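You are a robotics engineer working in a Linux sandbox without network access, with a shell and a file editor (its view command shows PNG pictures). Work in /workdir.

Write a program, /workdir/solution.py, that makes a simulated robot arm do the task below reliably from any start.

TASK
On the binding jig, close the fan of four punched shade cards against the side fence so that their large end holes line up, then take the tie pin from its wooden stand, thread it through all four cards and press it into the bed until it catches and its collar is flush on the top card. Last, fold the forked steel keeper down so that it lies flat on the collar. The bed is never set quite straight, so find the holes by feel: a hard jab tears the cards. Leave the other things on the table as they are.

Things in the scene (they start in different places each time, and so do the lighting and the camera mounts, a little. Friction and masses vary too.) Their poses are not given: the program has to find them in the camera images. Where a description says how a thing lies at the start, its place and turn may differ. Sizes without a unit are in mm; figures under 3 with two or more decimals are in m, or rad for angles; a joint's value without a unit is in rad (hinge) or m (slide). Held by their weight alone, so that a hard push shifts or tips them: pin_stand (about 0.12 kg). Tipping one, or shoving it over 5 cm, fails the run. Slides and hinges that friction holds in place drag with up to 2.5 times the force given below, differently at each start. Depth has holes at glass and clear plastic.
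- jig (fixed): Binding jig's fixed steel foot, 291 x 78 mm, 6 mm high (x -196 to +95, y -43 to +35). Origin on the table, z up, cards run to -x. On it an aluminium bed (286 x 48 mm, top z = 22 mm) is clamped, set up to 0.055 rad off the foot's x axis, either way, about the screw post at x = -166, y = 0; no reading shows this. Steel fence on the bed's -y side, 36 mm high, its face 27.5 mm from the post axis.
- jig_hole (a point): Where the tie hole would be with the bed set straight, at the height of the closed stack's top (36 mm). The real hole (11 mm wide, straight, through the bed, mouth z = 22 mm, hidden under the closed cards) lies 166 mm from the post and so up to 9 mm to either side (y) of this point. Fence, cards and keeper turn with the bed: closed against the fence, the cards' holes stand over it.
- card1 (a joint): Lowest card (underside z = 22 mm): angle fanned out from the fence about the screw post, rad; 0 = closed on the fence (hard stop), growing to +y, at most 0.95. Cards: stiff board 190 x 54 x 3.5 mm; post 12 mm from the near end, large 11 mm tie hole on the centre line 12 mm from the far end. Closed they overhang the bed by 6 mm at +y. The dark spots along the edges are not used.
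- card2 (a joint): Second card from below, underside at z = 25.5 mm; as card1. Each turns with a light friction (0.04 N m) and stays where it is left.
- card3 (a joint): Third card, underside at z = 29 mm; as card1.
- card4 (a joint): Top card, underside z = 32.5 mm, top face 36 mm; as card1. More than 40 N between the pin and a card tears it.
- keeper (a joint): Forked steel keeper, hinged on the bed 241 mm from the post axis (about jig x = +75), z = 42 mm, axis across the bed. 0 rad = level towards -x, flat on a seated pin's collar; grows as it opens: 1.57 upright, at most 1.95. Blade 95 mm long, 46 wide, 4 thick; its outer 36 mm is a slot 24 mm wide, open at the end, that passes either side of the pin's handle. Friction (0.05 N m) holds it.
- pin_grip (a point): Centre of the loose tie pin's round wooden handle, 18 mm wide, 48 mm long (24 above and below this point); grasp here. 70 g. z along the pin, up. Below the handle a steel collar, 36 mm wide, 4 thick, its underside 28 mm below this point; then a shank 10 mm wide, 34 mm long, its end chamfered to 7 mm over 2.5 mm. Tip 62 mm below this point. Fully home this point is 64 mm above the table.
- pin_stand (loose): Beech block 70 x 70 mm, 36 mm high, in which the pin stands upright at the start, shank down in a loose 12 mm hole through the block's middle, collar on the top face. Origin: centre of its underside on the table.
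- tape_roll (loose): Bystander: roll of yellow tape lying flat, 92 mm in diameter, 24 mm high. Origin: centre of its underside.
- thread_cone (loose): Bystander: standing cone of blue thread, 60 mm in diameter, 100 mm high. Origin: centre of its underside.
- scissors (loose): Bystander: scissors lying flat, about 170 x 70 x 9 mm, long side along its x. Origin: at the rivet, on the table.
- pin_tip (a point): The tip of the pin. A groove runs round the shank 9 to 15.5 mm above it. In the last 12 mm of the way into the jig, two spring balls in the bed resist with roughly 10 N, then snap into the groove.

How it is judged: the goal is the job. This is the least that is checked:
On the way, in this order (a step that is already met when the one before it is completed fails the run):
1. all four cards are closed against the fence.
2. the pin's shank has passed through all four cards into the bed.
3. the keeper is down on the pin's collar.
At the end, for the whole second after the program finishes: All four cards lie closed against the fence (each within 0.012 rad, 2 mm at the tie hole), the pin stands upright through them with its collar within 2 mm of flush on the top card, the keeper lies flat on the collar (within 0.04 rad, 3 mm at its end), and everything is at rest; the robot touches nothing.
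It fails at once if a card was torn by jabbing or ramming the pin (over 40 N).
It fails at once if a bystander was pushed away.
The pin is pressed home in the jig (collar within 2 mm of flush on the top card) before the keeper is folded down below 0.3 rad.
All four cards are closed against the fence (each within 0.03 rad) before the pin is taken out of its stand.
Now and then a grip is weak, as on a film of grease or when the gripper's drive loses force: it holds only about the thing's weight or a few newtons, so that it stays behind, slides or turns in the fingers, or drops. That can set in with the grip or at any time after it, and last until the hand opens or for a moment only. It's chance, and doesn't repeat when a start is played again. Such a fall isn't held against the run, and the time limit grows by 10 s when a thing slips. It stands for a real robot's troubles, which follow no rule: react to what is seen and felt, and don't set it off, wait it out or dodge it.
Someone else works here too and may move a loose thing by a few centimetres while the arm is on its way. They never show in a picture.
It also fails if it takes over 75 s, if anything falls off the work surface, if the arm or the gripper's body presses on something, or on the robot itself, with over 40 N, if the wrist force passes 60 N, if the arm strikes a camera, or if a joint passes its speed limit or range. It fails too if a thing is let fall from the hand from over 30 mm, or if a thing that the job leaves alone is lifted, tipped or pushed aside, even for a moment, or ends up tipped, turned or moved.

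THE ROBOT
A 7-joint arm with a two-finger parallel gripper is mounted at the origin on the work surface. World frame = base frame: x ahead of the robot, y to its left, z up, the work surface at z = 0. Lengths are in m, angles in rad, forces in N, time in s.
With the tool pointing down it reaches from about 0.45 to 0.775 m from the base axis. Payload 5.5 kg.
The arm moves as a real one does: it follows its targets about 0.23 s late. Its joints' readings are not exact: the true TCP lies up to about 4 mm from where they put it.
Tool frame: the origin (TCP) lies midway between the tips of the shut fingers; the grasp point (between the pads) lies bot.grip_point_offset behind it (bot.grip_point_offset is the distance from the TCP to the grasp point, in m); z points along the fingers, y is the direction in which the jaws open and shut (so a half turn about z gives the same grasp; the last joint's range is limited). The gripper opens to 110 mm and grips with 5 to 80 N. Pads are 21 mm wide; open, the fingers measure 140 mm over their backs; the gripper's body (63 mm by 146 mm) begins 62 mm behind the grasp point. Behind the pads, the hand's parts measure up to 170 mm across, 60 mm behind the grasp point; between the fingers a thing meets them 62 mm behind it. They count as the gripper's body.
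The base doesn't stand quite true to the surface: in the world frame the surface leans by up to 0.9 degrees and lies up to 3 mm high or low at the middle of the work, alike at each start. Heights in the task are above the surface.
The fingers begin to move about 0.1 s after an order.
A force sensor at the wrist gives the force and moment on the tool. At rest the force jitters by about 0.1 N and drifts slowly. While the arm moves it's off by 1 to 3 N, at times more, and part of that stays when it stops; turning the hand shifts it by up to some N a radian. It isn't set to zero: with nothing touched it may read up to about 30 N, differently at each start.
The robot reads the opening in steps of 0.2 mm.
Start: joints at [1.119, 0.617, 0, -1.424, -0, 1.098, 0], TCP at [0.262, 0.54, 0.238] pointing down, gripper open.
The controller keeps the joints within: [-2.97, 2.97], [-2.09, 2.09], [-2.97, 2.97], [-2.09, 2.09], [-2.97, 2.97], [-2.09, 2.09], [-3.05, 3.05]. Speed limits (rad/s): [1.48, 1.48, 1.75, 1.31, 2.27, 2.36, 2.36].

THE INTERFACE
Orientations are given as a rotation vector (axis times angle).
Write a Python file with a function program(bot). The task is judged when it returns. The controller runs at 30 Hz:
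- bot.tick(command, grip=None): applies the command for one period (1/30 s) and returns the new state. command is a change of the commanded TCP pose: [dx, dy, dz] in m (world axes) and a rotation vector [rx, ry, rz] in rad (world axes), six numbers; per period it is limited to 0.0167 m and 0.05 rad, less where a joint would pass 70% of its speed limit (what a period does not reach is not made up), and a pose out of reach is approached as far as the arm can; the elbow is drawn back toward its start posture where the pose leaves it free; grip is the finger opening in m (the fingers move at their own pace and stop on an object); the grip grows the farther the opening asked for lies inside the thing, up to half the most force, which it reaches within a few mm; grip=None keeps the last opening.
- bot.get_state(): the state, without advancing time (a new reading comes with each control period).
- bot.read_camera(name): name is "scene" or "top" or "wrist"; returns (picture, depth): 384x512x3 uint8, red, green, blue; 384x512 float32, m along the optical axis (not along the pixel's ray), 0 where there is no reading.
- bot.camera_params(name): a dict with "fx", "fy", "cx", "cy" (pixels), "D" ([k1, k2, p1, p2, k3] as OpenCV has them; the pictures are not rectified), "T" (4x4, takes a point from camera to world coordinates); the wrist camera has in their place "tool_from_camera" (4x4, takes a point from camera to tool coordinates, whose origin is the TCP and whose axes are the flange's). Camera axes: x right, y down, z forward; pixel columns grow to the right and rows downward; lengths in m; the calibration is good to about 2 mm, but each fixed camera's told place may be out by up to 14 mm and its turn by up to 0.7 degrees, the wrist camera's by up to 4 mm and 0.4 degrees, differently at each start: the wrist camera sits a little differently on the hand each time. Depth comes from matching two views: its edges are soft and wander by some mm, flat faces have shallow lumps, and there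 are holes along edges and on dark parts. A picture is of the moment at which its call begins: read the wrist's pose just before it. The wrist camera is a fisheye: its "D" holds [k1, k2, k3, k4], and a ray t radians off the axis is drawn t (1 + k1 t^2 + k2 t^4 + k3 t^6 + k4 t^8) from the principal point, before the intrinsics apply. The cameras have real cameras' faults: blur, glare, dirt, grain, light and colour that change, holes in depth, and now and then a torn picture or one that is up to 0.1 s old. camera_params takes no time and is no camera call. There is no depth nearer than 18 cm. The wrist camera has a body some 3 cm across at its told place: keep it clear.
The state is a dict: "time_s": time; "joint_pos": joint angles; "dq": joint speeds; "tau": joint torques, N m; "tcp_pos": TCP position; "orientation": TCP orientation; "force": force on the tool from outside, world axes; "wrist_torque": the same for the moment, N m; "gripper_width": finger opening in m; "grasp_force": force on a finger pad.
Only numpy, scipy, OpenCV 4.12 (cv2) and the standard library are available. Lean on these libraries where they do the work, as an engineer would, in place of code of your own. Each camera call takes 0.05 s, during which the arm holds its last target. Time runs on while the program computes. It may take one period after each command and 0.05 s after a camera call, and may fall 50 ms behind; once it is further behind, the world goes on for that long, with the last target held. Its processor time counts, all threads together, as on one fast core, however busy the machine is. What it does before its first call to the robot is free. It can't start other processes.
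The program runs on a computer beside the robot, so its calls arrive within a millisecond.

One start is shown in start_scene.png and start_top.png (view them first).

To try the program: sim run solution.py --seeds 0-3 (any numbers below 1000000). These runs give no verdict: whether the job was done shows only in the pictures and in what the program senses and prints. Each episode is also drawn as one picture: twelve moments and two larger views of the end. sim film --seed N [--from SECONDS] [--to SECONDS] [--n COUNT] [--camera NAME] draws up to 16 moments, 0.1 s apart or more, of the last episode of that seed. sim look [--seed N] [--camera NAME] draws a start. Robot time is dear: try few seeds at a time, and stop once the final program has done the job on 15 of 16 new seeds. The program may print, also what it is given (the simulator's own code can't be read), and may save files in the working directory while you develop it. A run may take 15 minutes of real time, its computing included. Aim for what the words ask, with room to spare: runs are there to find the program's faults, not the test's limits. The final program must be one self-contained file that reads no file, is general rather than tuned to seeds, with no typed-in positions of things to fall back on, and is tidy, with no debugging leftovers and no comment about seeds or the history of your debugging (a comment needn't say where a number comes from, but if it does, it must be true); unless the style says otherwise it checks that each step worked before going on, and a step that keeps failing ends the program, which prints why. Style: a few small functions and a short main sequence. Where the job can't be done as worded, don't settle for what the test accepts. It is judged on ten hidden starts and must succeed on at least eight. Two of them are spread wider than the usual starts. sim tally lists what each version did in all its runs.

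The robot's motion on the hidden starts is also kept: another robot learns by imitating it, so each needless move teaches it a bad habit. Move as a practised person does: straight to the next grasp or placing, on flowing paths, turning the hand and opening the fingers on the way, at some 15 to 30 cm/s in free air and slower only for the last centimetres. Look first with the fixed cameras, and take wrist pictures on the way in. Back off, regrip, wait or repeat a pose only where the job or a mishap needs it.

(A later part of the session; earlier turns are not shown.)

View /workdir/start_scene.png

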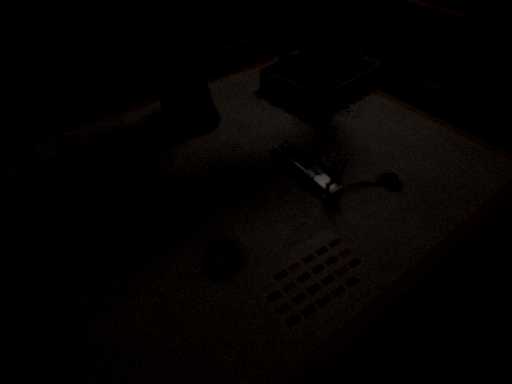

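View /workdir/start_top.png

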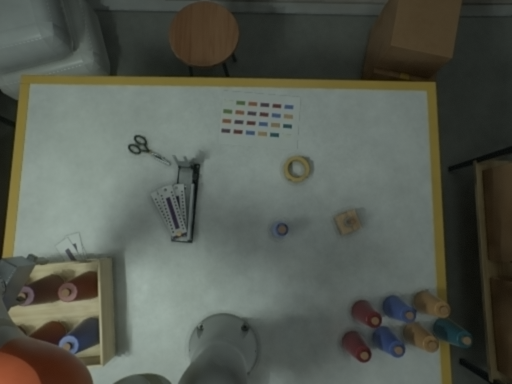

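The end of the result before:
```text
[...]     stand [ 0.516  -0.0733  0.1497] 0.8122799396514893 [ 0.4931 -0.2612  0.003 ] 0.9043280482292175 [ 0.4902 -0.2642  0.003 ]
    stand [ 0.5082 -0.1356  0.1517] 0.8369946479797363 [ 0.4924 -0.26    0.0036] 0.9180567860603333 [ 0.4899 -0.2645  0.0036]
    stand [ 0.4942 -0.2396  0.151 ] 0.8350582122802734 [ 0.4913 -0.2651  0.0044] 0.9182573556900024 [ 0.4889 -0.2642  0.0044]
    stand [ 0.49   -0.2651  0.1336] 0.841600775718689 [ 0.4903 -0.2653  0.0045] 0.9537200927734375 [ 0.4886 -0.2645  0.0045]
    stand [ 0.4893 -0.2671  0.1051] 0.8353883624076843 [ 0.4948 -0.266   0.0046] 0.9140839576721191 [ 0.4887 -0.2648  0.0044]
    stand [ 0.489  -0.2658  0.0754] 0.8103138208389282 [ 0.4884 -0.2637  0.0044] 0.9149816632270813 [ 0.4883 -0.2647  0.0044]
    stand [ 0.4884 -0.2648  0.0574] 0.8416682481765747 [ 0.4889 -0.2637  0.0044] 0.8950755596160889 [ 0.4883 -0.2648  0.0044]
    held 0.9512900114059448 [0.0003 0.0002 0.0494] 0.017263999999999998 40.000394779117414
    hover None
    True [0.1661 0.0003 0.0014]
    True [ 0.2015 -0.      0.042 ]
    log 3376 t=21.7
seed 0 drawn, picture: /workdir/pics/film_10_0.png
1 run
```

```bash
cd /workdir; cat > show.py <<'E'
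import pickle,sys,cv2,numpy as np
o=pickle.load(open('d/r%s.pkl'%sys.argv[1],'rb'))
a,b=map(float,sys.argv[2:4]);st=int(sys.argv[4]) if len(sys.argv)>4 else 1
for s,c,g in o['log'][::st]:
    if a<=s['time_s']<=b: print('%.2f'%s['time_s'],(s['tcp_pos']*1000).round(2),((c-s['tcp_pos'])*1000).round(2),(s['force']-o['log'][0][0]['force']).round(1),round(s['gripper_width']*1000,1),round(s['grasp_force'],1))
E
cat > pics.py <<'E'
import pickle,sys,cv2,numpy as np
o=pickle.load(open('d/r%s.pkl'%sys.argv[1],'rb'));a,b=map(float,sys.argv[2:4])
ims=[]
for n,s,(im,d) in o['pics']:
    if n=='wrist' and a<=s['time_s']<=b:
        i=cv2.resize(im[140:300,130:310,::-1],None,fx=2,fy=2,interpolation=cv2.INTER_CUBIC);cv2.putText(i,'%.2f z%.0f'%(s['time_s'],s['tcp_pos'][2]*1000),(5,15),0,.5,(0,0,255));ims.append(i)
while len(ims)%5: ims.append(ims[0]*0)
cv2.imwrite('a.png',np.vstack([np.hstack(ims[i:i+5]) for i in range(0,len(ims),5)]))
E
python3 show.py 3376 4.6 6.6; echo;python3 show.py 3376 12.4 17.4 2; echo; python3 show.py 3376 17.5 21.5 3; python3 pics.py 3376 5 30
```

View /workdir/a.png

View /workdir/pics/film_10_0.png

```text
4.62 [531.82  67.    17.74] [-0.91 -3.41 -0.1 ] [ 9.2 -4.6 -0.2] 0.4 1.4
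4.66 [531.73  66.52  17.74] [-0.92 -3.41 -0.1 ] [ 9.1 -4.6 -0. ] 0.4 1.4
4.69 [531.65  66.03  17.74] [-0.93 -3.41 -0.1 ] [ 8.7 -4.8  0.2] 0.4 1.4
4.72 [531.56  65.54  17.74] [-0.94 -3.42 -0.11] [ 9.2 -4.3  0.2] 0.4 1.4
4.76 [531.47  65.05  17.74] [-0.95 -3.42 -0.11] [ 9.2 -3.3 -0. ] 0.4 3.0
4.79 [531.46  64.82  17.76] [-1.03 -3.67 -0.13] [10.9  6.1 -1.3] 0.4 6.8
4.83 [531.44  64.7   17.78] [ 0.02  0.11 -0.02] [12.  10.5 -2.2] 0.4 9.0
4.91 [531.46  64.71  17.82] [0.01 0.15 0.94] [11.7  9.4 -3.1] 0.4 8.4
4.94 [531.44  64.76  17.83] [0.04 0.2  2.92] [11.   7.4 -3.6] 0.4 7.3
4.97 [531.44  64.82  17.94] [0.07 0.29 5.82] [11.   4.9 -8.5] 0.4 6.2
5.01 [531.39  64.88  18.23] [0.16 0.43 9.52] [10.   3.  -9.2] 0.4 5.2
5.04 [531.28  64.94  18.91] [ 0.31  0.61 13.83] [ 7.9  1.  -8.2] 0.4 4.1
5.08 [531.2   65.01  20.1 ] [ 0.44  0.84 18.64] [ 7.  -1.2 -7.1] 0.4 3.0
5.11 [531.18  65.07  21.9 ] [ 0.52  1.13 23.82] [ 5.5 -3.4 -5.2] 0.4 1.8
5.19 [531.42  65.26  29.08] [ 0.36  1.32 24.64] [ 5.5 -8.2 -0.3] 0.4 0.0
5.22 [531.55  65.47  32.29] [ 0.3   1.56 30.41] [ 7.1 -7.8 -0.9] 0.4 0.0
5.26 [531.61  65.61  35.86] [ 0.32  1.86 35.84] [ 6.2 -7.7 -1.4] 0.4 0.0
5.29 [531.66  65.87  40.09] [ 0.35  2.05 40.6 ] [ 6.5 -7.6 -2.4] 0.4 0.0
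5.33 [531.74  66.17  45.08] [ 0.35  2.19 44.59] [ 5.6 -6.8 -2.9] 0.4 0.0
5.36 [531.87  66.5   50.81] [ 0.2   1.52 47.24] [ 5.8 -6.4 -1.2] 0.4 0.0
5.39 [532.04  66.85  57.17] [-0.09  0.05 48.63] [ 5.1 -5.5 -2.3] 0.4 0.0
5.42 [532.21  67.14  64.  ] [-0.47 -2.12 48.91] [ 5.4 -5.7 -1.5] 0.4 0.0
5.46 [532.37  67.27  71.14] [-0.93 -4.9  48.25] [ 5.  -6.4  0.1] 5.2 0.0
5.49 [532.48  67.11  78.4 ] [-1.44 -8.13 46.81] [ 5.5 -6.6  1. ] 14.8 0.0
5.53 [532.53  66.57  85.64] [ -1.98 -11.72  44.71] [ 5.8 -5.9  1.5] 26.4 0.0
5.56 [532.49  65.63  92.74] [ -2.52 -15.65  42.09] [ 6.5 -5.3  2. ] 39.3 0.0
5.64 [532.09  61.18 108.94] [ -2.79 -16.78  29.68] [ 4.8 -6.8  1.8] 56.4 0.0
5.67 [531.84  59.05 114.26] [ -3.3  -20.95  27.45] [ 6.9 -5.9  1.9] 58.2 0.0
5.71 [531.5   56.68 119.01] [ -3.8  -25.57  25.09] [ 6.5 -6.9  1.8] 59.1 0.0
5.74 [531.1   53.79 123.34] [ -4.33 -30.38  22.42] [ 6.6 -6.   2. ] 59.5 0.0
5.78 [530.64  50.26 127.3 ] [ -4.89 -35.21  19.4 ] [ 6.3 -6.2  1.2] 59.7 0.0
5.81 [530.13  46.02 130.87] [ -5.46 -39.9   16.16] [ 6.9 -5.6  1.6] 59.9 0.0
5.84 [529.5   41.05 133.97] [ -5.92 -43.87  13.37] [ 6.6 -5.9  0.2] 59.9 0.0
5.92 [527.87  26.24 139.87] [ -5.37 -37.98   7.79] [ 7.  -7.7  2.9] 59.9 0.0
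5.96 [527.17  20.46 141.52] [ -5.76 -41.13   6.47] [ 7.1 -6.3  1.2] 59.9 0.0
5.99 [526.46  14.74 142.86] [ -6.13 -44.34   5.45] [ 7.4 -5.   1.1] 59.9 0.0
6.03 [525.72   8.72 143.96] [ -6.48 -47.25   4.67] [ 6.1 -5.1  1.6] 59.9 0.0
6.06 [524.95   2.25 144.88] [ -6.8  -49.71   4.08] [ 6.7 -5.3  0.3] 59.9 0.0
6.09 [524.15  -4.66 145.66] [ -7.08 -51.73   3.62] [ 6.6 -4.8  0.4] 59.9 0.0
6.12 [523.33 -11.96 146.34] [ -7.35 -53.35   3.25] [ 5.7 -5.1  0.6] 59.9 0.0
6.21 [521.12 -31.04 147.68] [ -6.22 -43.2    2.23] [ 4.5 -9.   0.9] 59.9 0.0
6.24 [520.25 -37.98 148.09] [ -6.43 -45.19   2.14] [ 4.7 -7.7  0.8] 59.9 0.0
6.28 [519.41 -44.6  148.45] [ -6.68 -47.5    2.11] [ 4.3 -6.6  0.1] 59.9 0.0
6.31 [518.57 -51.33 148.79] [ -6.92 -49.69   2.09] [ 4.5 -7.2 -0.2] 59.9 0.0
6.34 [517.72 -58.35 149.12] [ -7.16 -51.61   2.09] [ 4.9 -6.4  0.8] 59.9 0.0
6.38 [516.86 -65.67 149.43] [ -7.38 -53.21   2.09] [ 6.4 -6.3 -0.4] 59.9 0.0
6.41 [515.97 -73.29 149.75] [ -7.58 -54.52   2.1 ] [ 5.6 -5.9 -0.2] 59.9 0.0
6.49 [513.67 -92.88 150.52] [ -6.47 -43.85   1.4 ] [ 4.2 -8.3 -1.5] 59.9 0.0
6.53 [512.77 -99.95 150.79] [ -6.76 -45.71   1.21] [ 4.7 -8.7  0.1] 59.9 0.0
6.56 [ 511.9  -106.68  151.01] [ -7.08 -47.9    1.06] [ 3.7 -8.3 -0.1] 59.9 0.0
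6.59 [ 511.02 -113.49  151.21] [ -7.4  -50.01   0.94] [ 5.3 -6.7 -1.2] 59.9 0.0

12.46 [562.88  15.92  94.15] [ 0.02  0.01 -2.16] [ 5.6 -6.3 -0.4] 17.3 40.0
12.53 [562.87  15.92  93.5 ] [ 0.02  0.01 -2.17] [ 5.9 -6.2 -0.6] 17.3 40.0
12.59 [562.88  15.92  92.84] [ 0.02  0.01 -2.18] [ 5.8 -6.3 -0.6] 17.3 40.0
12.66 [562.87  15.92  92.18] [ 0.02  0.01 -2.19] [ 6.1 -6.7 -0.4] 17.3 40.0
12.72 [562.87  15.92  91.52] [ 0.02  0.01 -2.19] [ 5.9 -6.6 -0.4] 17.3 40.0
12.79 [562.87  15.92  90.85] [ 0.02  0.01 -2.19] [ 5.8 -6.3 -0.6] 17.3 40.0
12.86 [562.87  15.92  90.19] [ 0.02  0.01 -2.19] [ 5.8 -6.6 -0.7] 17.3 40.0
12.93 [562.87  15.93  89.52] [ 0.02  0.   -2.19] [ 6.  -6.9 -0.6] 17.3 40.0
12.99 [562.87  15.93  88.86] [ 0.02  0.   -2.19] [ 6.  -7.  -0.4] 17.3 40.0
13.06 [562.87  15.93  88.19] [ 0.02  0.   -2.2 ] [ 6.  -6.6 -0.4] 17.3 40.0
13.12 [562.87  15.93  87.52] [ 0.02  0.   -2.2 ] [ 5.9 -6.6 -0.2] 17.3 40.0
13.19 [562.87  15.93  86.86] [ 0.03  0.   -2.19] [ 5.9 -6.3 -0.2] 17.3 40.0
13.26 [562.84  15.96  86.19] [ 0.06 -0.02 -2.19] [ 5.1 -5.8  0.4] 17.3 40.0
13.32 [562.79  16.01  85.53] [ 0.1  -0.07 -2.2 ] [ 4.7 -5.6  0.7] 17.3 40.0
13.39 [562.73  16.05  84.82] [ 0.17 -0.11 -2.16] [ 4.6 -5.1 -0.2] 17.3 40.0
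13.46 [562.71  16.06  84.15] [ 0.18 -0.13 -2.15] [ 4.2 -4.7  0.2] 17.3 40.0
13.53 [562.71  16.07  83.48] [ 0.19 -0.13 -2.15] [ 4.1 -4.7 -0.2] 17.3 40.0
13.59 [562.7   16.08  82.81] [ 0.19 -0.14 -2.15] [ 4.3 -4.9 -0.4] 17.3 40.0
13.66 [562.7   16.07  82.14] [ 0.2  -0.14 -2.15] [ 4.2 -5.1 -0.2] 17.3 40.0
13.72 [562.7   16.08  81.48] [ 0.2  -0.14 -2.15] [ 3.7 -4.8 -0.2] 17.3 40.0
13.79 [562.69  16.08  80.81] [ 0.2  -0.14 -2.15] [ 3.9 -5.3  0. ] 17.3 40.0
13.86 [562.69  16.08  80.14] [ 0.2  -0.14 -2.15] [ 3.8 -4.9 -0.1] 17.3 40.0
13.93 [562.69  16.08  79.47] [ 0.21 -0.14 -2.15] [ 4.  -5.1  0.1] 17.3 40.0
13.99 [562.69  16.08  78.81] [ 0.21 -0.14 -2.15] [ 3.8 -4.8  0.4] 17.3 40.0
14.06 [562.69  16.08  78.14] [ 0.21 -0.14 -2.15] [ 4.1 -4.5  0.1] 17.3 40.0
14.12 [562.69  16.07  77.48] [ 0.2  -0.13 -2.15] [ 4.1 -4.8 -0. ] 17.3 40.0
14.19 [562.69  16.07  76.81] [ 0.2  -0.13 -2.15] [ 4.1 -4.9 -0.2] 17.3 40.0
14.26 [562.69  16.07  76.14] [ 0.2  -0.13 -2.15] [ 4.2 -5.1 -0.4] 17.3 40.0
14.32 [562.7   16.07  75.48] [ 0.2  -0.13 -2.15] [ 4.3 -4.8 -0.2] 17.3 40.0
14.39 [562.7   16.07  74.81] [ 0.2  -0.13 -2.15] [ 4.3 -5.1 -0.2] 17.3 40.0
14.46 [562.7   16.07  74.14] [ 0.19 -0.13 -2.15] [ 4.4 -5.1 -0.3] 17.3 40.0
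14.53 [562.7   16.07  73.48] [ 0.19 -0.13 -2.15] [ 4.4 -4.9  0.1] 17.3 40.0
14.59 [562.71  16.06  72.81] [ 0.19 -0.12 -2.15] [ 4.4 -4.9 -0.3] 17.3 40.0
14.66 [562.7   16.07  72.15] [ 0.19 -0.13 -2.15] [ 4.  -5.1 -0.3] 17.3 40.0
14.72 [562.7   16.07  71.48] [ 0.2  -0.13 -2.15] [ 4.2 -5.2 -0.1] 17.3 40.0
14.79 [562.7   16.07  70.81] [ 0.2  -0.13 -2.15] [ 4.2 -4.9  0. ] 17.3 40.0
14.86 [562.7   16.08  70.15] [ 0.2  -0.14 -2.15] [ 4.  -5.  -0.5] 17.3 40.0
14.93 [562.7   16.08  69.48] [ 0.2  -0.14 -2.15] [ 4.3 -5.2 -0.4] 17.3 40.0
14.99 [562.69  16.08  68.81] [ 0.2  -0.14 -2.15] [ 4.1 -4.9 -0.2] 17.3 40.0
15.06 [562.69  16.08  68.15] [ 0.2  -0.14 -2.15] [ 4.1 -4.6  0.1] 17.3 40.0
15.12 [562.7   16.08  67.48] [ 0.2  -0.14 -2.15] [ 4.  -4.6  0.4] 17.3 40.0
15.19 [562.74  16.12  66.85] [ 0.15 -0.18 -2.18] [ 4.6 -3.9  2.3] 17.3 40.0
15.26 [562.8   16.15  66.24] [ 0.1  -0.21 -2.24] [ 4.  -4.   3.9] 17.3 40.0
15.32 [562.81  16.15  65.6 ] [ 0.08 -0.22 -2.27] [ 3.7 -4.7  3.8] 17.3 40.0
15.39 [562.76  16.1   64.9 ] [ 0.14 -0.16 -2.24] [ 4.  -5.   2.3] 17.3 40.0
15.46 [562.72  16.08  64.19] [ 0.17 -0.14 -2.19] [ 4.3 -4.6  0.2] 17.3 40.0
15.53 [562.76  16.09  63.57] [ 0.13 -0.15 -2.24] [ 3.6 -4.8  2.9] 17.3 40.0
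15.59 [562.74  16.1   62.88] [ 0.15 -0.16 -2.22] [ 3.9 -5.1  1.8] 17.3 40.0
15.66 [562.73  16.09  62.19] [ 0.16 -0.16 -2.2 ] [ 4.5 -5.   0.9] 17.3 40.0
15.72 [562.72  16.1   61.51] [ 0.17 -0.16 -2.18] [ 4.3 -4.8  1.2] 17.3 40.0
15.79 [562.72  16.09  60.84] [ 0.17 -0.15 -2.18] [ 4.4 -4.7  0.8] 17.3 40.0
15.86 [562.72  16.09  60.18] [ 0.17 -0.16 -2.18] [ 4.2 -4.6  0.7] 17.3 40.0
15.93 [562.72  16.09  59.51] [ 0.17 -0.15 -2.18] [ 4.2 -4.6  0.5] 17.3 40.0
15.99 [562.72  16.09  58.84] [ 0.18 -0.15 -2.18] [ 3.9 -4.7  0.6] 17.3 40.0
16.06 [562.7   16.09  58.14] [ 0.2  -0.15 -2.15] [ 4.6 -5.1 -1.5] 17.3 40.0
16.12 [562.66  16.08  57.42] [ 0.24 -0.14 -2.09] [ 4.9 -4.7 -4.7] 17.3 40.0
16.19 [562.63  16.07  56.71] [ 0.27 -0.13 -2.05] [ 4.8 -5.  -3.2] 17.3 40.0
16.26 [562.65  16.09  56.05] [ 0.25 -0.15 -2.05] [ 4.8 -4.8 -2.9] 17.3 40.0
16.32 [562.69  16.1   55.43] [ 0.2  -0.16 -2.1 ] [ 4.9 -4.6 -1.1] 17.3 40.0
16.39 [562.72  16.11  54.81] [ 0.17 -0.17 -2.14] [ 4.2 -4.8  0.1] 17.3 40.0
16.46 [562.73  16.11  54.16] [ 0.16 -0.17 -2.16] [ 4.1 -4.4  1.7] 17.3 40.0
16.52 [562.79  16.15  53.61] [ 0.1  -0.21 -2.28] [ 2.9 -3.3  9.5] 17.3 40.0
16.59 [562.89  16.19  53.12] [ 0.01 -0.25 -2.46] [ 1.4 -3.3 17.4] 17.3 40.0
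16.66 [563.    16.22  52.67] [-0.05 -0.01  0.22] [-0.4 -2.9 27. ] 17.3 40.0
16.77 [563.02  16.33  52.61] [-0.07 -0.12  0.28] [-1.1 -3.3 25.6] 17.3 40.0
16.84 [563.05  16.26  52.62] [-0.1  -0.05  0.27] [ 6.8 -6.6 -0.2] 22.0 0.0
16.91 [562.95  16.15  52.55] [-0.01  0.06  0.34] [ 6.1 -6.7  0.1] 35.2 0.0
16.98 [562.93  16.16  52.65] [0.01 0.04 1.24] [ 5.9 -6.7  0.2] 38.9 0.0
17.04 [562.91  16.18  52.89] [0.01 0.   6.  ] [ 5.9 -7.   0. ] 39.7 0.0
17.11 [562.85  16.19  54.04] [ 0.04 -0.05 13.85] [ 6.  -6.3 -0.1] 39.9 0.0
17.18 [562.8   16.17  57.08] [ 0.04 -0.1  23.81] [ 5.8 -6.4 -1. ] 39.9 0.0
17.29 [562.93  16.12  67.44] [-0.15 -0.12 30.45] [ 5.5 -6.5 -0.8] 39.9 0.0
17.36 [562.89  16.08  75.22] [-0.17 -0.17 40.27] [ 5.3 -7.3 -2.2] 39.9 0.0

17.59 [565.29  15.58 118.51] [13.32 -2.7  38.97] [ 4.8 -5.6 -0.3] 39.9 0.0
17.69 [571.06  14.51 136.26] [24.54 -4.66 28.41] [ 3.3 -6.1  0.8] 39.9 0.0
17.79 [581.69  12.61 149.64] [35.19 -6.51 14.81] [ 4.7 -7.3  1.9] 39.9 0.0
17.89 [597.08   9.92 157.34] [41.12 -7.56  4.82] [ 5.7 -4.5  1.3] 39.9 0.0
17.99 [615.55   6.7  160.43] [42.62 -7.84 -0.4 ] [ 4.4 -5.5  0. ] 39.9 0.0
18.09 [634.96   3.3  160.8 ] [37.88 -7.02 -4.53] [ 5.2 -7.   0.9] 39.9 0.0
18.19 [6.5265e+02 1.5000e-01 1.5916e+02] [ 27.75  -5.19 -12.04] [ 5.7 -8.6  0. ] 25.8 0.0
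18.29 [666.05  -2.3  154.36] [ 14.21  -2.72 -20.75] [ 7.9 -7.2  1.6] 3.5 0.0
18.39 [673.64  -3.73 145.73] [  3.81  -0.79 -26.85] [ 7.3 -6.2  2. ] 0.4 0.0
18.49 [676.28  -4.25 134.14] [ -2.14   0.3  -29.13] [ 6.4 -6.8  0.4] 0.4 0.0
18.59 [675.74  -4.13 121.19] [ -8.79   1.45 -23.08] [ 5.5 -6.   0.4] 0.4 0.0
18.69 [672.28  -3.59 110.31] [-15.05   2.62 -13.83] [ 6.5 -6.5 -1.2] 0.4 0.0
18.79 [666.08  -2.49 103.31] [-18.61   3.25  -8.06] [ 8.1 -6.7  1.4] 0.4 0.5
18.89 [658.13  -1.07  99.21] [-20.36   3.54  -5.63] [ 7.6 -6.5  0.7] 0.4 0.5
18.99 [6.4927e+02 5.2000e-01 9.6480e+01] [-20.83   3.6   -6.03] [ 7.6 -7.7  1.3] 0.4 0.8
19.09 [640.15   2.15  93.84] [-20.31   3.49  -8.2 ] [ 6.7 -7.5  1.4] 0.4 0.9
19.19 [631.13   3.75  90.32] [-18.8    3.21 -11.09] [ 5.9 -6.4  3. ] 0.4 0.8
19.29 [622.68   5.24  85.53] [-16.5    2.8  -14.08] [ 5.8 -6.9  2.2] 0.4 0.8
19.39 [615.19   6.56  79.39] [-13.61   2.3  -16.75] [ 5.8 -6.5  1.5] 0.4 0.8
19.49 [608.91   7.66  72.02] [-10.79   1.81 -17.36] [ 6.  -6.6  2. ] 0.4 0.7
19.59 [604.01   8.5   64.34] [ -6.45   1.07 -10.98] [ 7.1 -6.2 -0.2] 0.4 0.6
19.69 [600.75   9.04  58.87] [-3.19  0.53 -5.51] [ 6.5 -6.9 -0.4] 0.4 0.5
19.79 [599.14   9.31  56.  ] [-1.58  0.25 -3.04] [ 6.5 -6.6  0.3] 0.4 0.5
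19.89 [598.31   9.44  54.44] [-0.76  0.12 -2.68] [ 6.4 -6.9  0.8] 0.4 0.4
19.99 [597.96   9.5   53.22] [-0.4   0.06 -2.66] [ 7.1 -6.8  1. ] 0.4 0.4
20.09 [597.77   9.53  52.03] [-0.22  0.03 -2.68] [ 6.7 -6.8  0.9] 0.4 0.4
20.19 [597.63   9.55  50.83] [-0.08  0.02 -2.68] [ 5.7 -6.6  1.5] 0.4 0.5
20.29 [597.53   9.56  49.62] [ 0.02  0.   -2.66] [ 5.2 -6.5  1.3] 0.4 0.5
20.39 [597.51   9.56  48.42] [ 0.05  0.   -2.66] [ 5.2 -6.5  1.3] 0.4 0.5
20.49 [597.5    9.56  47.22] [ 0.05  0.   -2.66] [ 4.7 -6.6  1.1] 0.4 0.5
20.59 [597.49   9.56  46.02] [ 0.06  0.01 -2.66] [ 5.6 -6.7  1. ] 0.4 0.5
20.69 [597.47   9.56  44.83] [ 0.08  0.01 -2.67] [ 4.5 -6.6  3.9] 0.4 2.2
20.79 [597.53   9.54  44.21] [-0.04  0.01  1.31] [-4.7 -6.8 33.1] 0.4 16.6
20.89 [597.47   9.54  44.75] [0.02 0.02 9.78] [ 2.3 -7.1  6.7] 0.4 3.5
20.99 [597.39   9.55  48.36] [ 0.1   0.   24.17] [ 5.6 -7.3 -1.4] 0.4 0.0
21.09 [597.41   9.55  58.23] [ 0.07 -0.   37.26] [ 6.9 -6.7 -1.8] 0.4 0.0
21.19 [597.68   9.56  73.92] [-0.19 -0.   38.46] [ 6.6 -6.8  0.6] 0.4 0.0
21.29 [597.92   9.56  91.07] [-4.300e-01 -1.000e-02  3.135e+01] [ 5.9 -5.4  0.5] 0.4 0.0
21.39 [597.97   9.55 105.65] [-0.48 -0.   18.92] [ 5.4 -5.8  0.7] 0.4 0.0
21.49 [597.88   9.55 115.24] [-0.39 -0.    9.33] [ 5.3 -6.6  0.7] 0.4 0.0
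```

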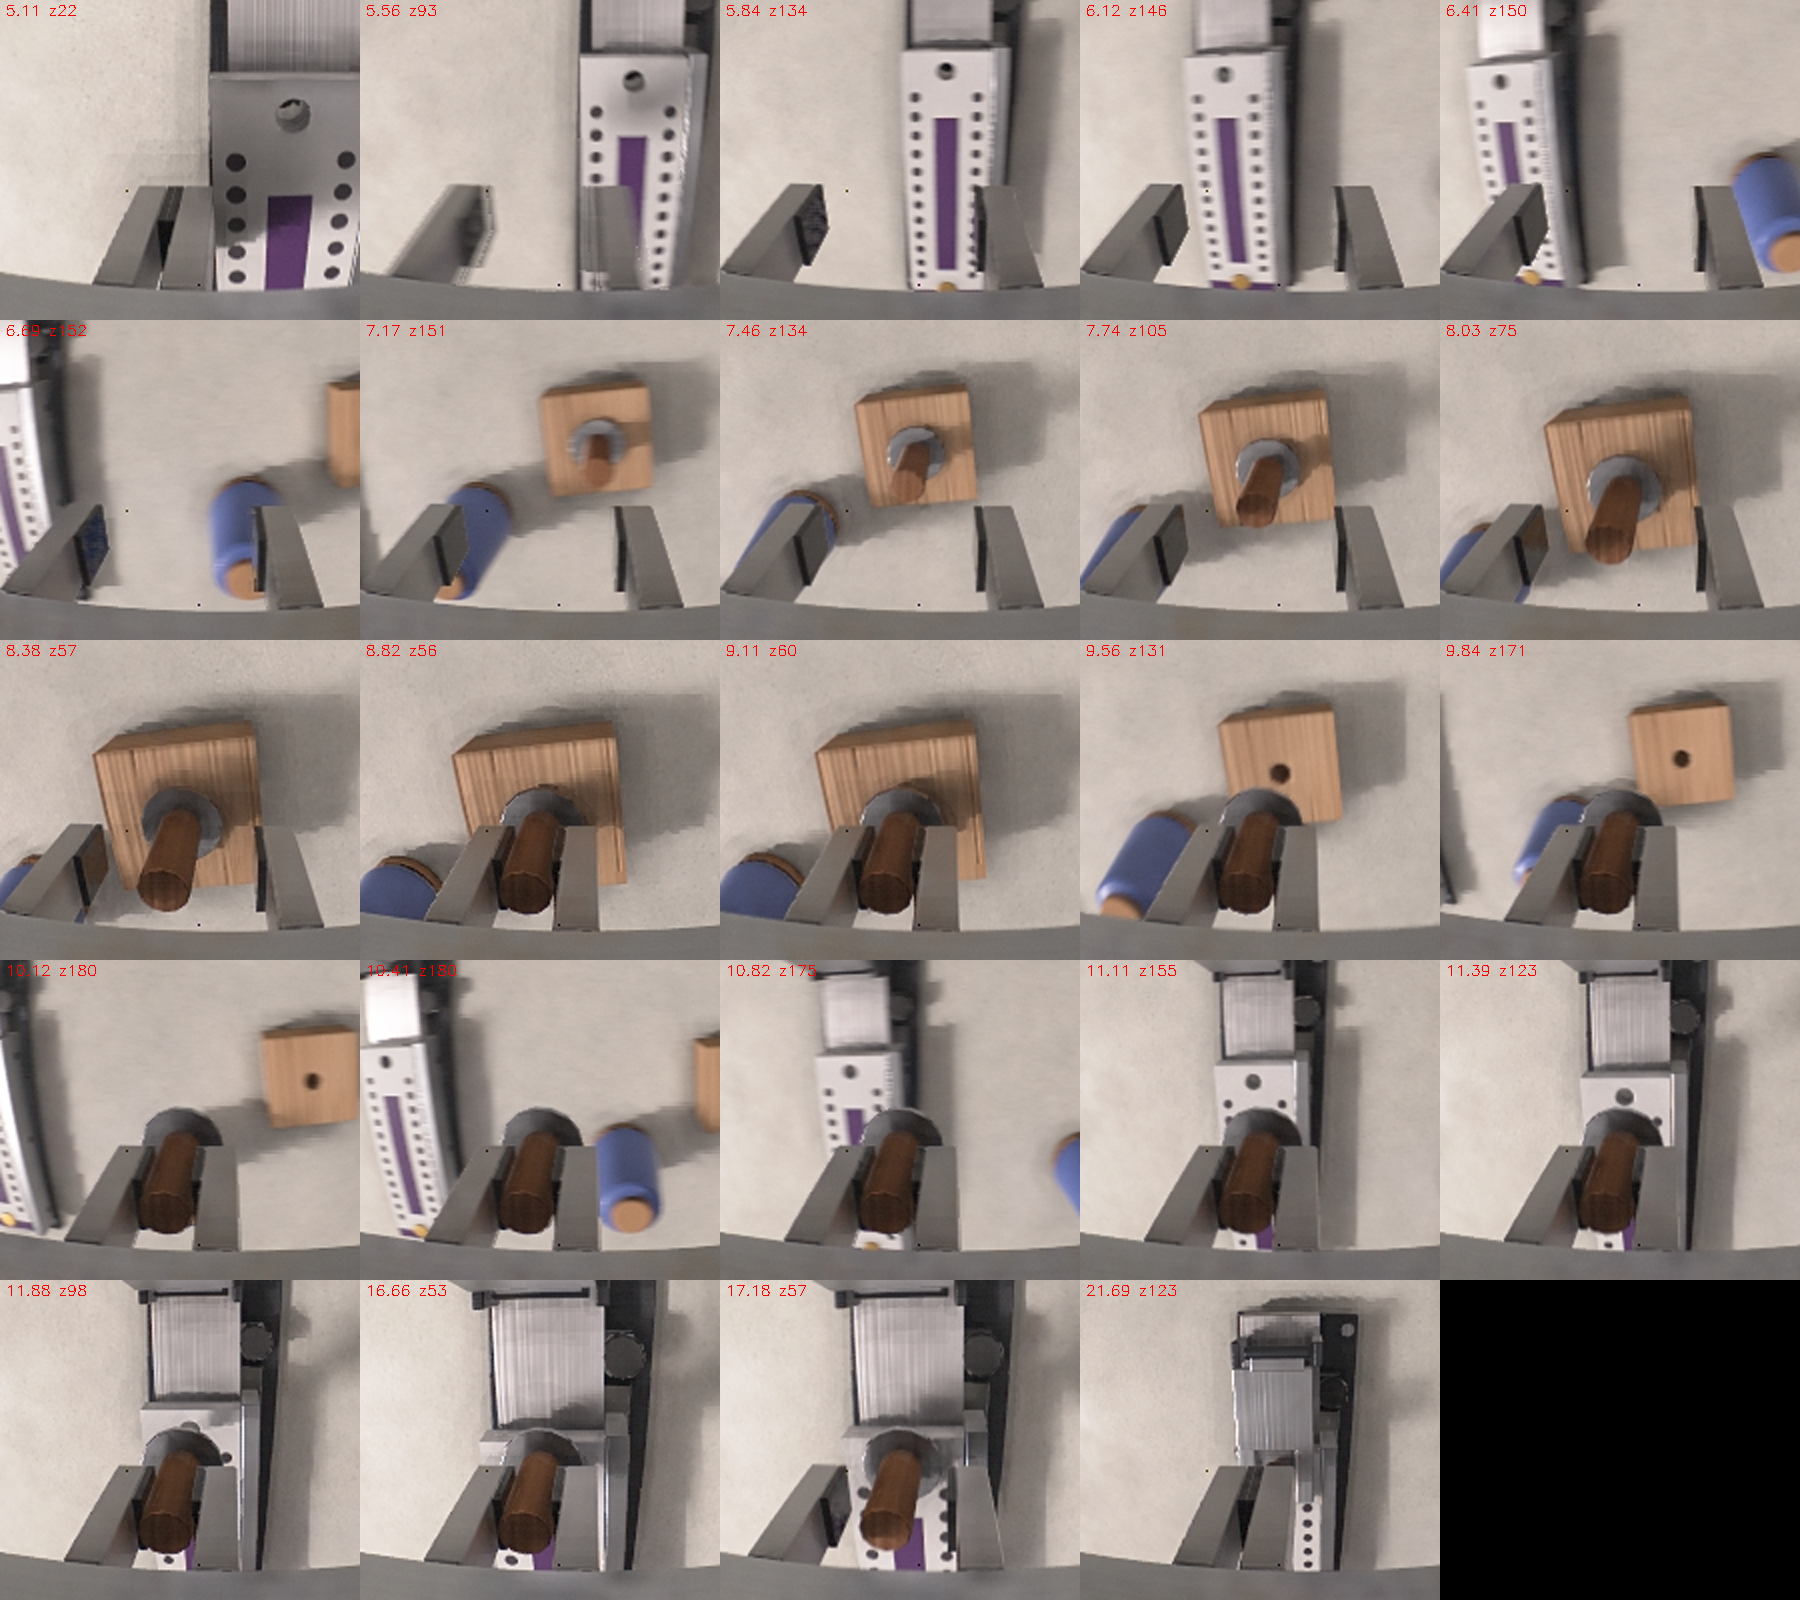

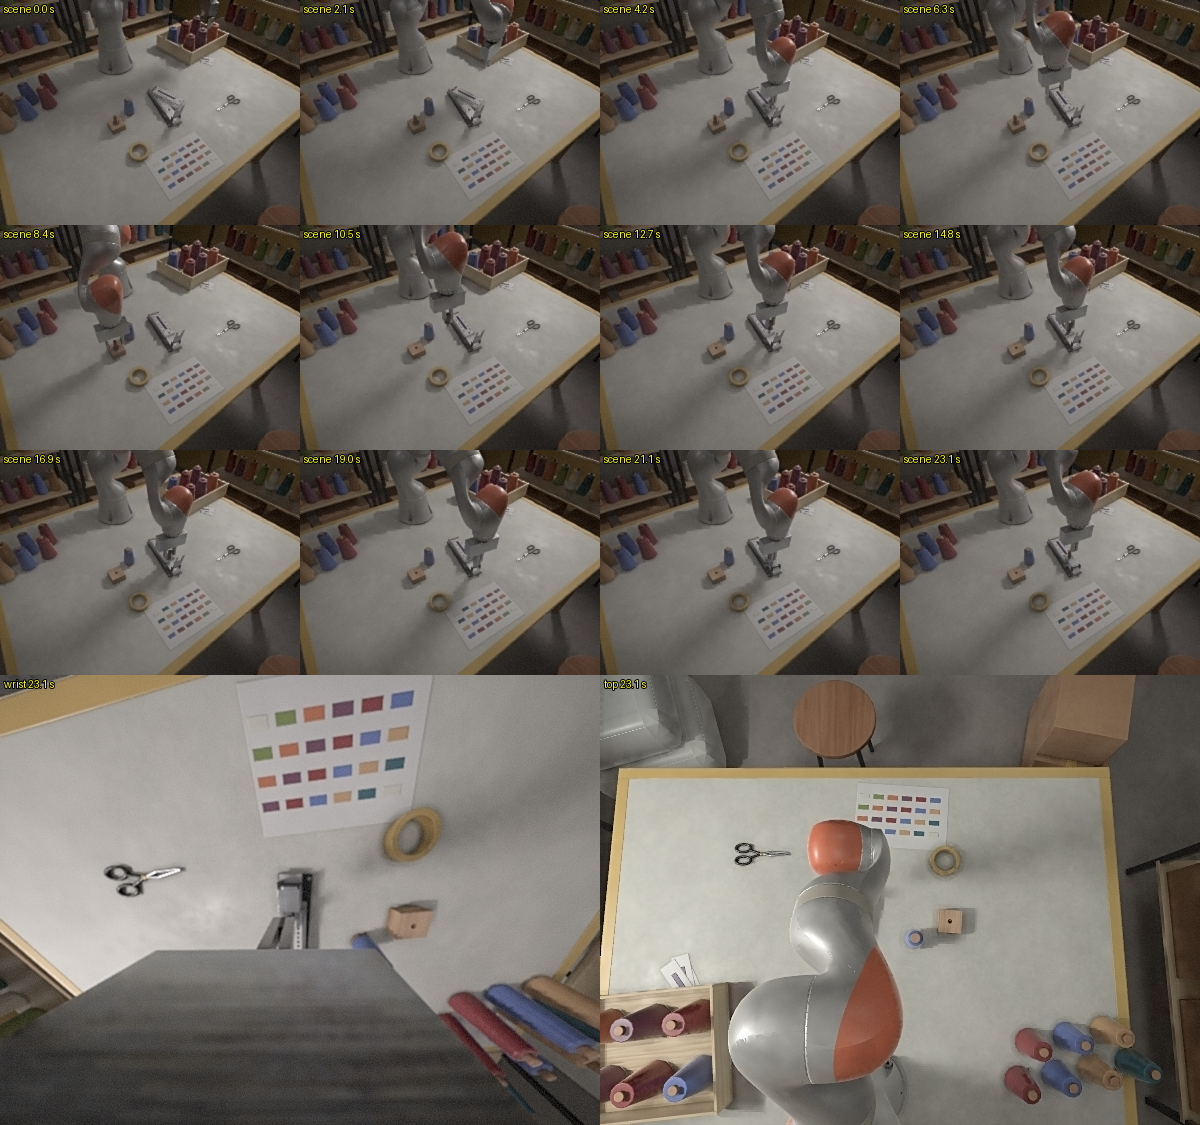

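```bash
cd /workdir; cat part1.py part2.py > m.py; cat > t3.py <<'E'
import pickle,glob,time
from m import *
np.set_printoptions(precision=2,suppress=True,linewidth=220)
class B:
    def __init__(s,o): s.o=o
    def camera_params(s,n): return s.o[n+'p']
    def read_camera(s,n): return s.o[n][0]
for f in sorted(glob.glob('d/c*.pkl')):
    o=pickle.load(open(f,'rb'));cam=Camera(B(o),'top').look();cl=cam.cloud();pl=fit_table(cl,np.array([.6,0]),.3)
    cell,rim=.003,.066;box=np.array([-.27-rim,.27+rim,-.55-rim,.55+rim])
    w=woodiness(cam.plan_view(Frame(pl,(.6,0)),.036,box,cell));w=np.clip((w-np.median(w)-.04)/.08,0,1)
    r=np.hypot(*grid((-rim,rim,-rim,rim),cell));i,ou=r<.034,(r>.056)&(r<rim)
    s=cv2.matchTemplate(w,(i/i.sum()-ou/ou.sum()).astype(np.float32),cv2.TM_CCORR);out=[]
    for k in range(3):
        _,b,_,p=cv2.minMaxLoc(s);out.append((round(b,2),np.array(p)*cell+(.33,-.55)));cv2.circle(s,p,20,0,-1)
    print(out)
o=pickle.load(open('d/r3376.pkl','rb'))
class C:
    def camera_params(s,n): return o['par'][n]
    def read_camera(s,n): return s.p[2]
    def get_state(s): return s.p[1]
b=C();cam=Camera(b,'wrist')
for b.p in o['pics']:
    if b.p[0]=='wrist' and 8.7<b.p[1]['time_s']<17:
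        cam.look();z=np.arange(-.006,.034,.002)
        P=np.c_[z*0-.009,z*0,z]; q=(P-cam.mount[:3,3])@cam.mount[:3,:3]
        uv=cv2.fisheye.distortPoints((q[:,:2]/q[:,2:])[None],cam.K,cam.D).astype(np.float32)
        print(round(b.p[1]['time_s'],1),woodiness(cv2.remap(cam.picture.astype(np.float32),uv,None,cv2.INTER_LINEAR))[0])
E
python3 t3.py
```

```text
[(0.97, array([ 0.49, -0.26])), (0.57, array([ 0.68, -0.25])), (0.17, array([ 0.71, -0.3 ]))]
[(0.99, array([ 0.56, -0.28])), (0.54, array([ 0.65, -0.18])), (0.15, array([ 0.71, -0.17]))]
[(1.0, array([ 0.45, -0.2 ])), (0.6, array([ 0.51, -0.33])), (0.2, array([ 0.85, -0.01]))]
[(0.98, array([ 0.49, -0.25])), (0.58, array([ 0.5 , -0.39])), (0.18, array([ 0.51, -0.45]))]
[(0.99, array([ 0.64, -0.29])), (0.55, array([ 0.5 , -0.16])), (0.19, array([ 0.83, -0.02]))]
[(0.96, array([ 0.54, -0.24])), (0.51, array([ 0.5 , -0.36])), (0.17, array([ 0.5 , -0.42]))]
[(0.99, array([ 0.53, -0.1 ])), (0.52, array([ 0.65, -0.18])), (0.2, array([ 0.83, -0.02]))]
[(0.99, array([ 0.42, -0.32])), (0.54, array([ 0.55, -0.32])), (0.17, array([ 0.55, -0.38]))]
8.8 [0.36 0.36 0.36 0.37 0.36 0.32 0.28 0.25 0.18 0.1  0.06 0.04 0.04 0.04 0.04 0.04 0.04 0.04 0.04 0.05]
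9.1 [0.34 0.34 0.35 0.34 0.33 0.31 0.27 0.24 0.18 0.1  0.05 0.04 0.04 0.04 0.04 0.04 0.04 0.04 0.04 0.05]
9.6 [0.32 0.34 0.34 0.34 0.34 0.31 0.25 0.21 0.15 0.09 0.04 0.02 0.02 0.02 0.02 0.02 0.02 0.02 0.02 0.04]
9.8 [0.34 0.36 0.33 0.33 0.34 0.3  0.26 0.22 0.16 0.09 0.05 0.03 0.03 0.03 0.03 0.03 0.03 0.02 0.03 0.03]
10.1 [0.33 0.33 0.34 0.33 0.33 0.29 0.24 0.21 0.14 0.07 0.04 0.02 0.03 0.02 0.02 0.02 0.02 0.02 0.02 0.02]
10.4 [0.34 0.33 0.33 0.34 0.32 0.29 0.24 0.21 0.16 0.09 0.04 0.03 0.02 0.02 0.02 0.02 0.03 0.03 0.02 0.01]
10.8 [0.33 0.35 0.36 0.33 0.32 0.29 0.25 0.21 0.16 0.09 0.04 0.02 0.02 0.02 0.02 0.02 0.02 0.02 0.01 0.01]
11.1 [0.34 0.35 0.32 0.3  0.3  0.27 0.23 0.19 0.14 0.08 0.03 0.02 0.02 0.02 0.02 0.02 0.02 0.01 0.01 0.01]
11.4 [0.35 0.34 0.33 0.32 0.32 0.29 0.24 0.2  0.17 0.1  0.04 0.02 0.02 0.02 0.02 0.02 0.02 0.01 0.02 0.02]
11.9 [0.33 0.34 0.35 0.34 0.32 0.28 0.25 0.23 0.18 0.11 0.06 0.04 0.04 0.04 0.04 0.04 0.04 0.03 0.03 0.03]
16.7 [0.34 0.34 0.35 0.36 0.34 0.31 0.28 0.24 0.18 0.11 0.06 0.04 0.04 0.05 0.05 0.04 0.04 0.04 0.04 0.03]
```

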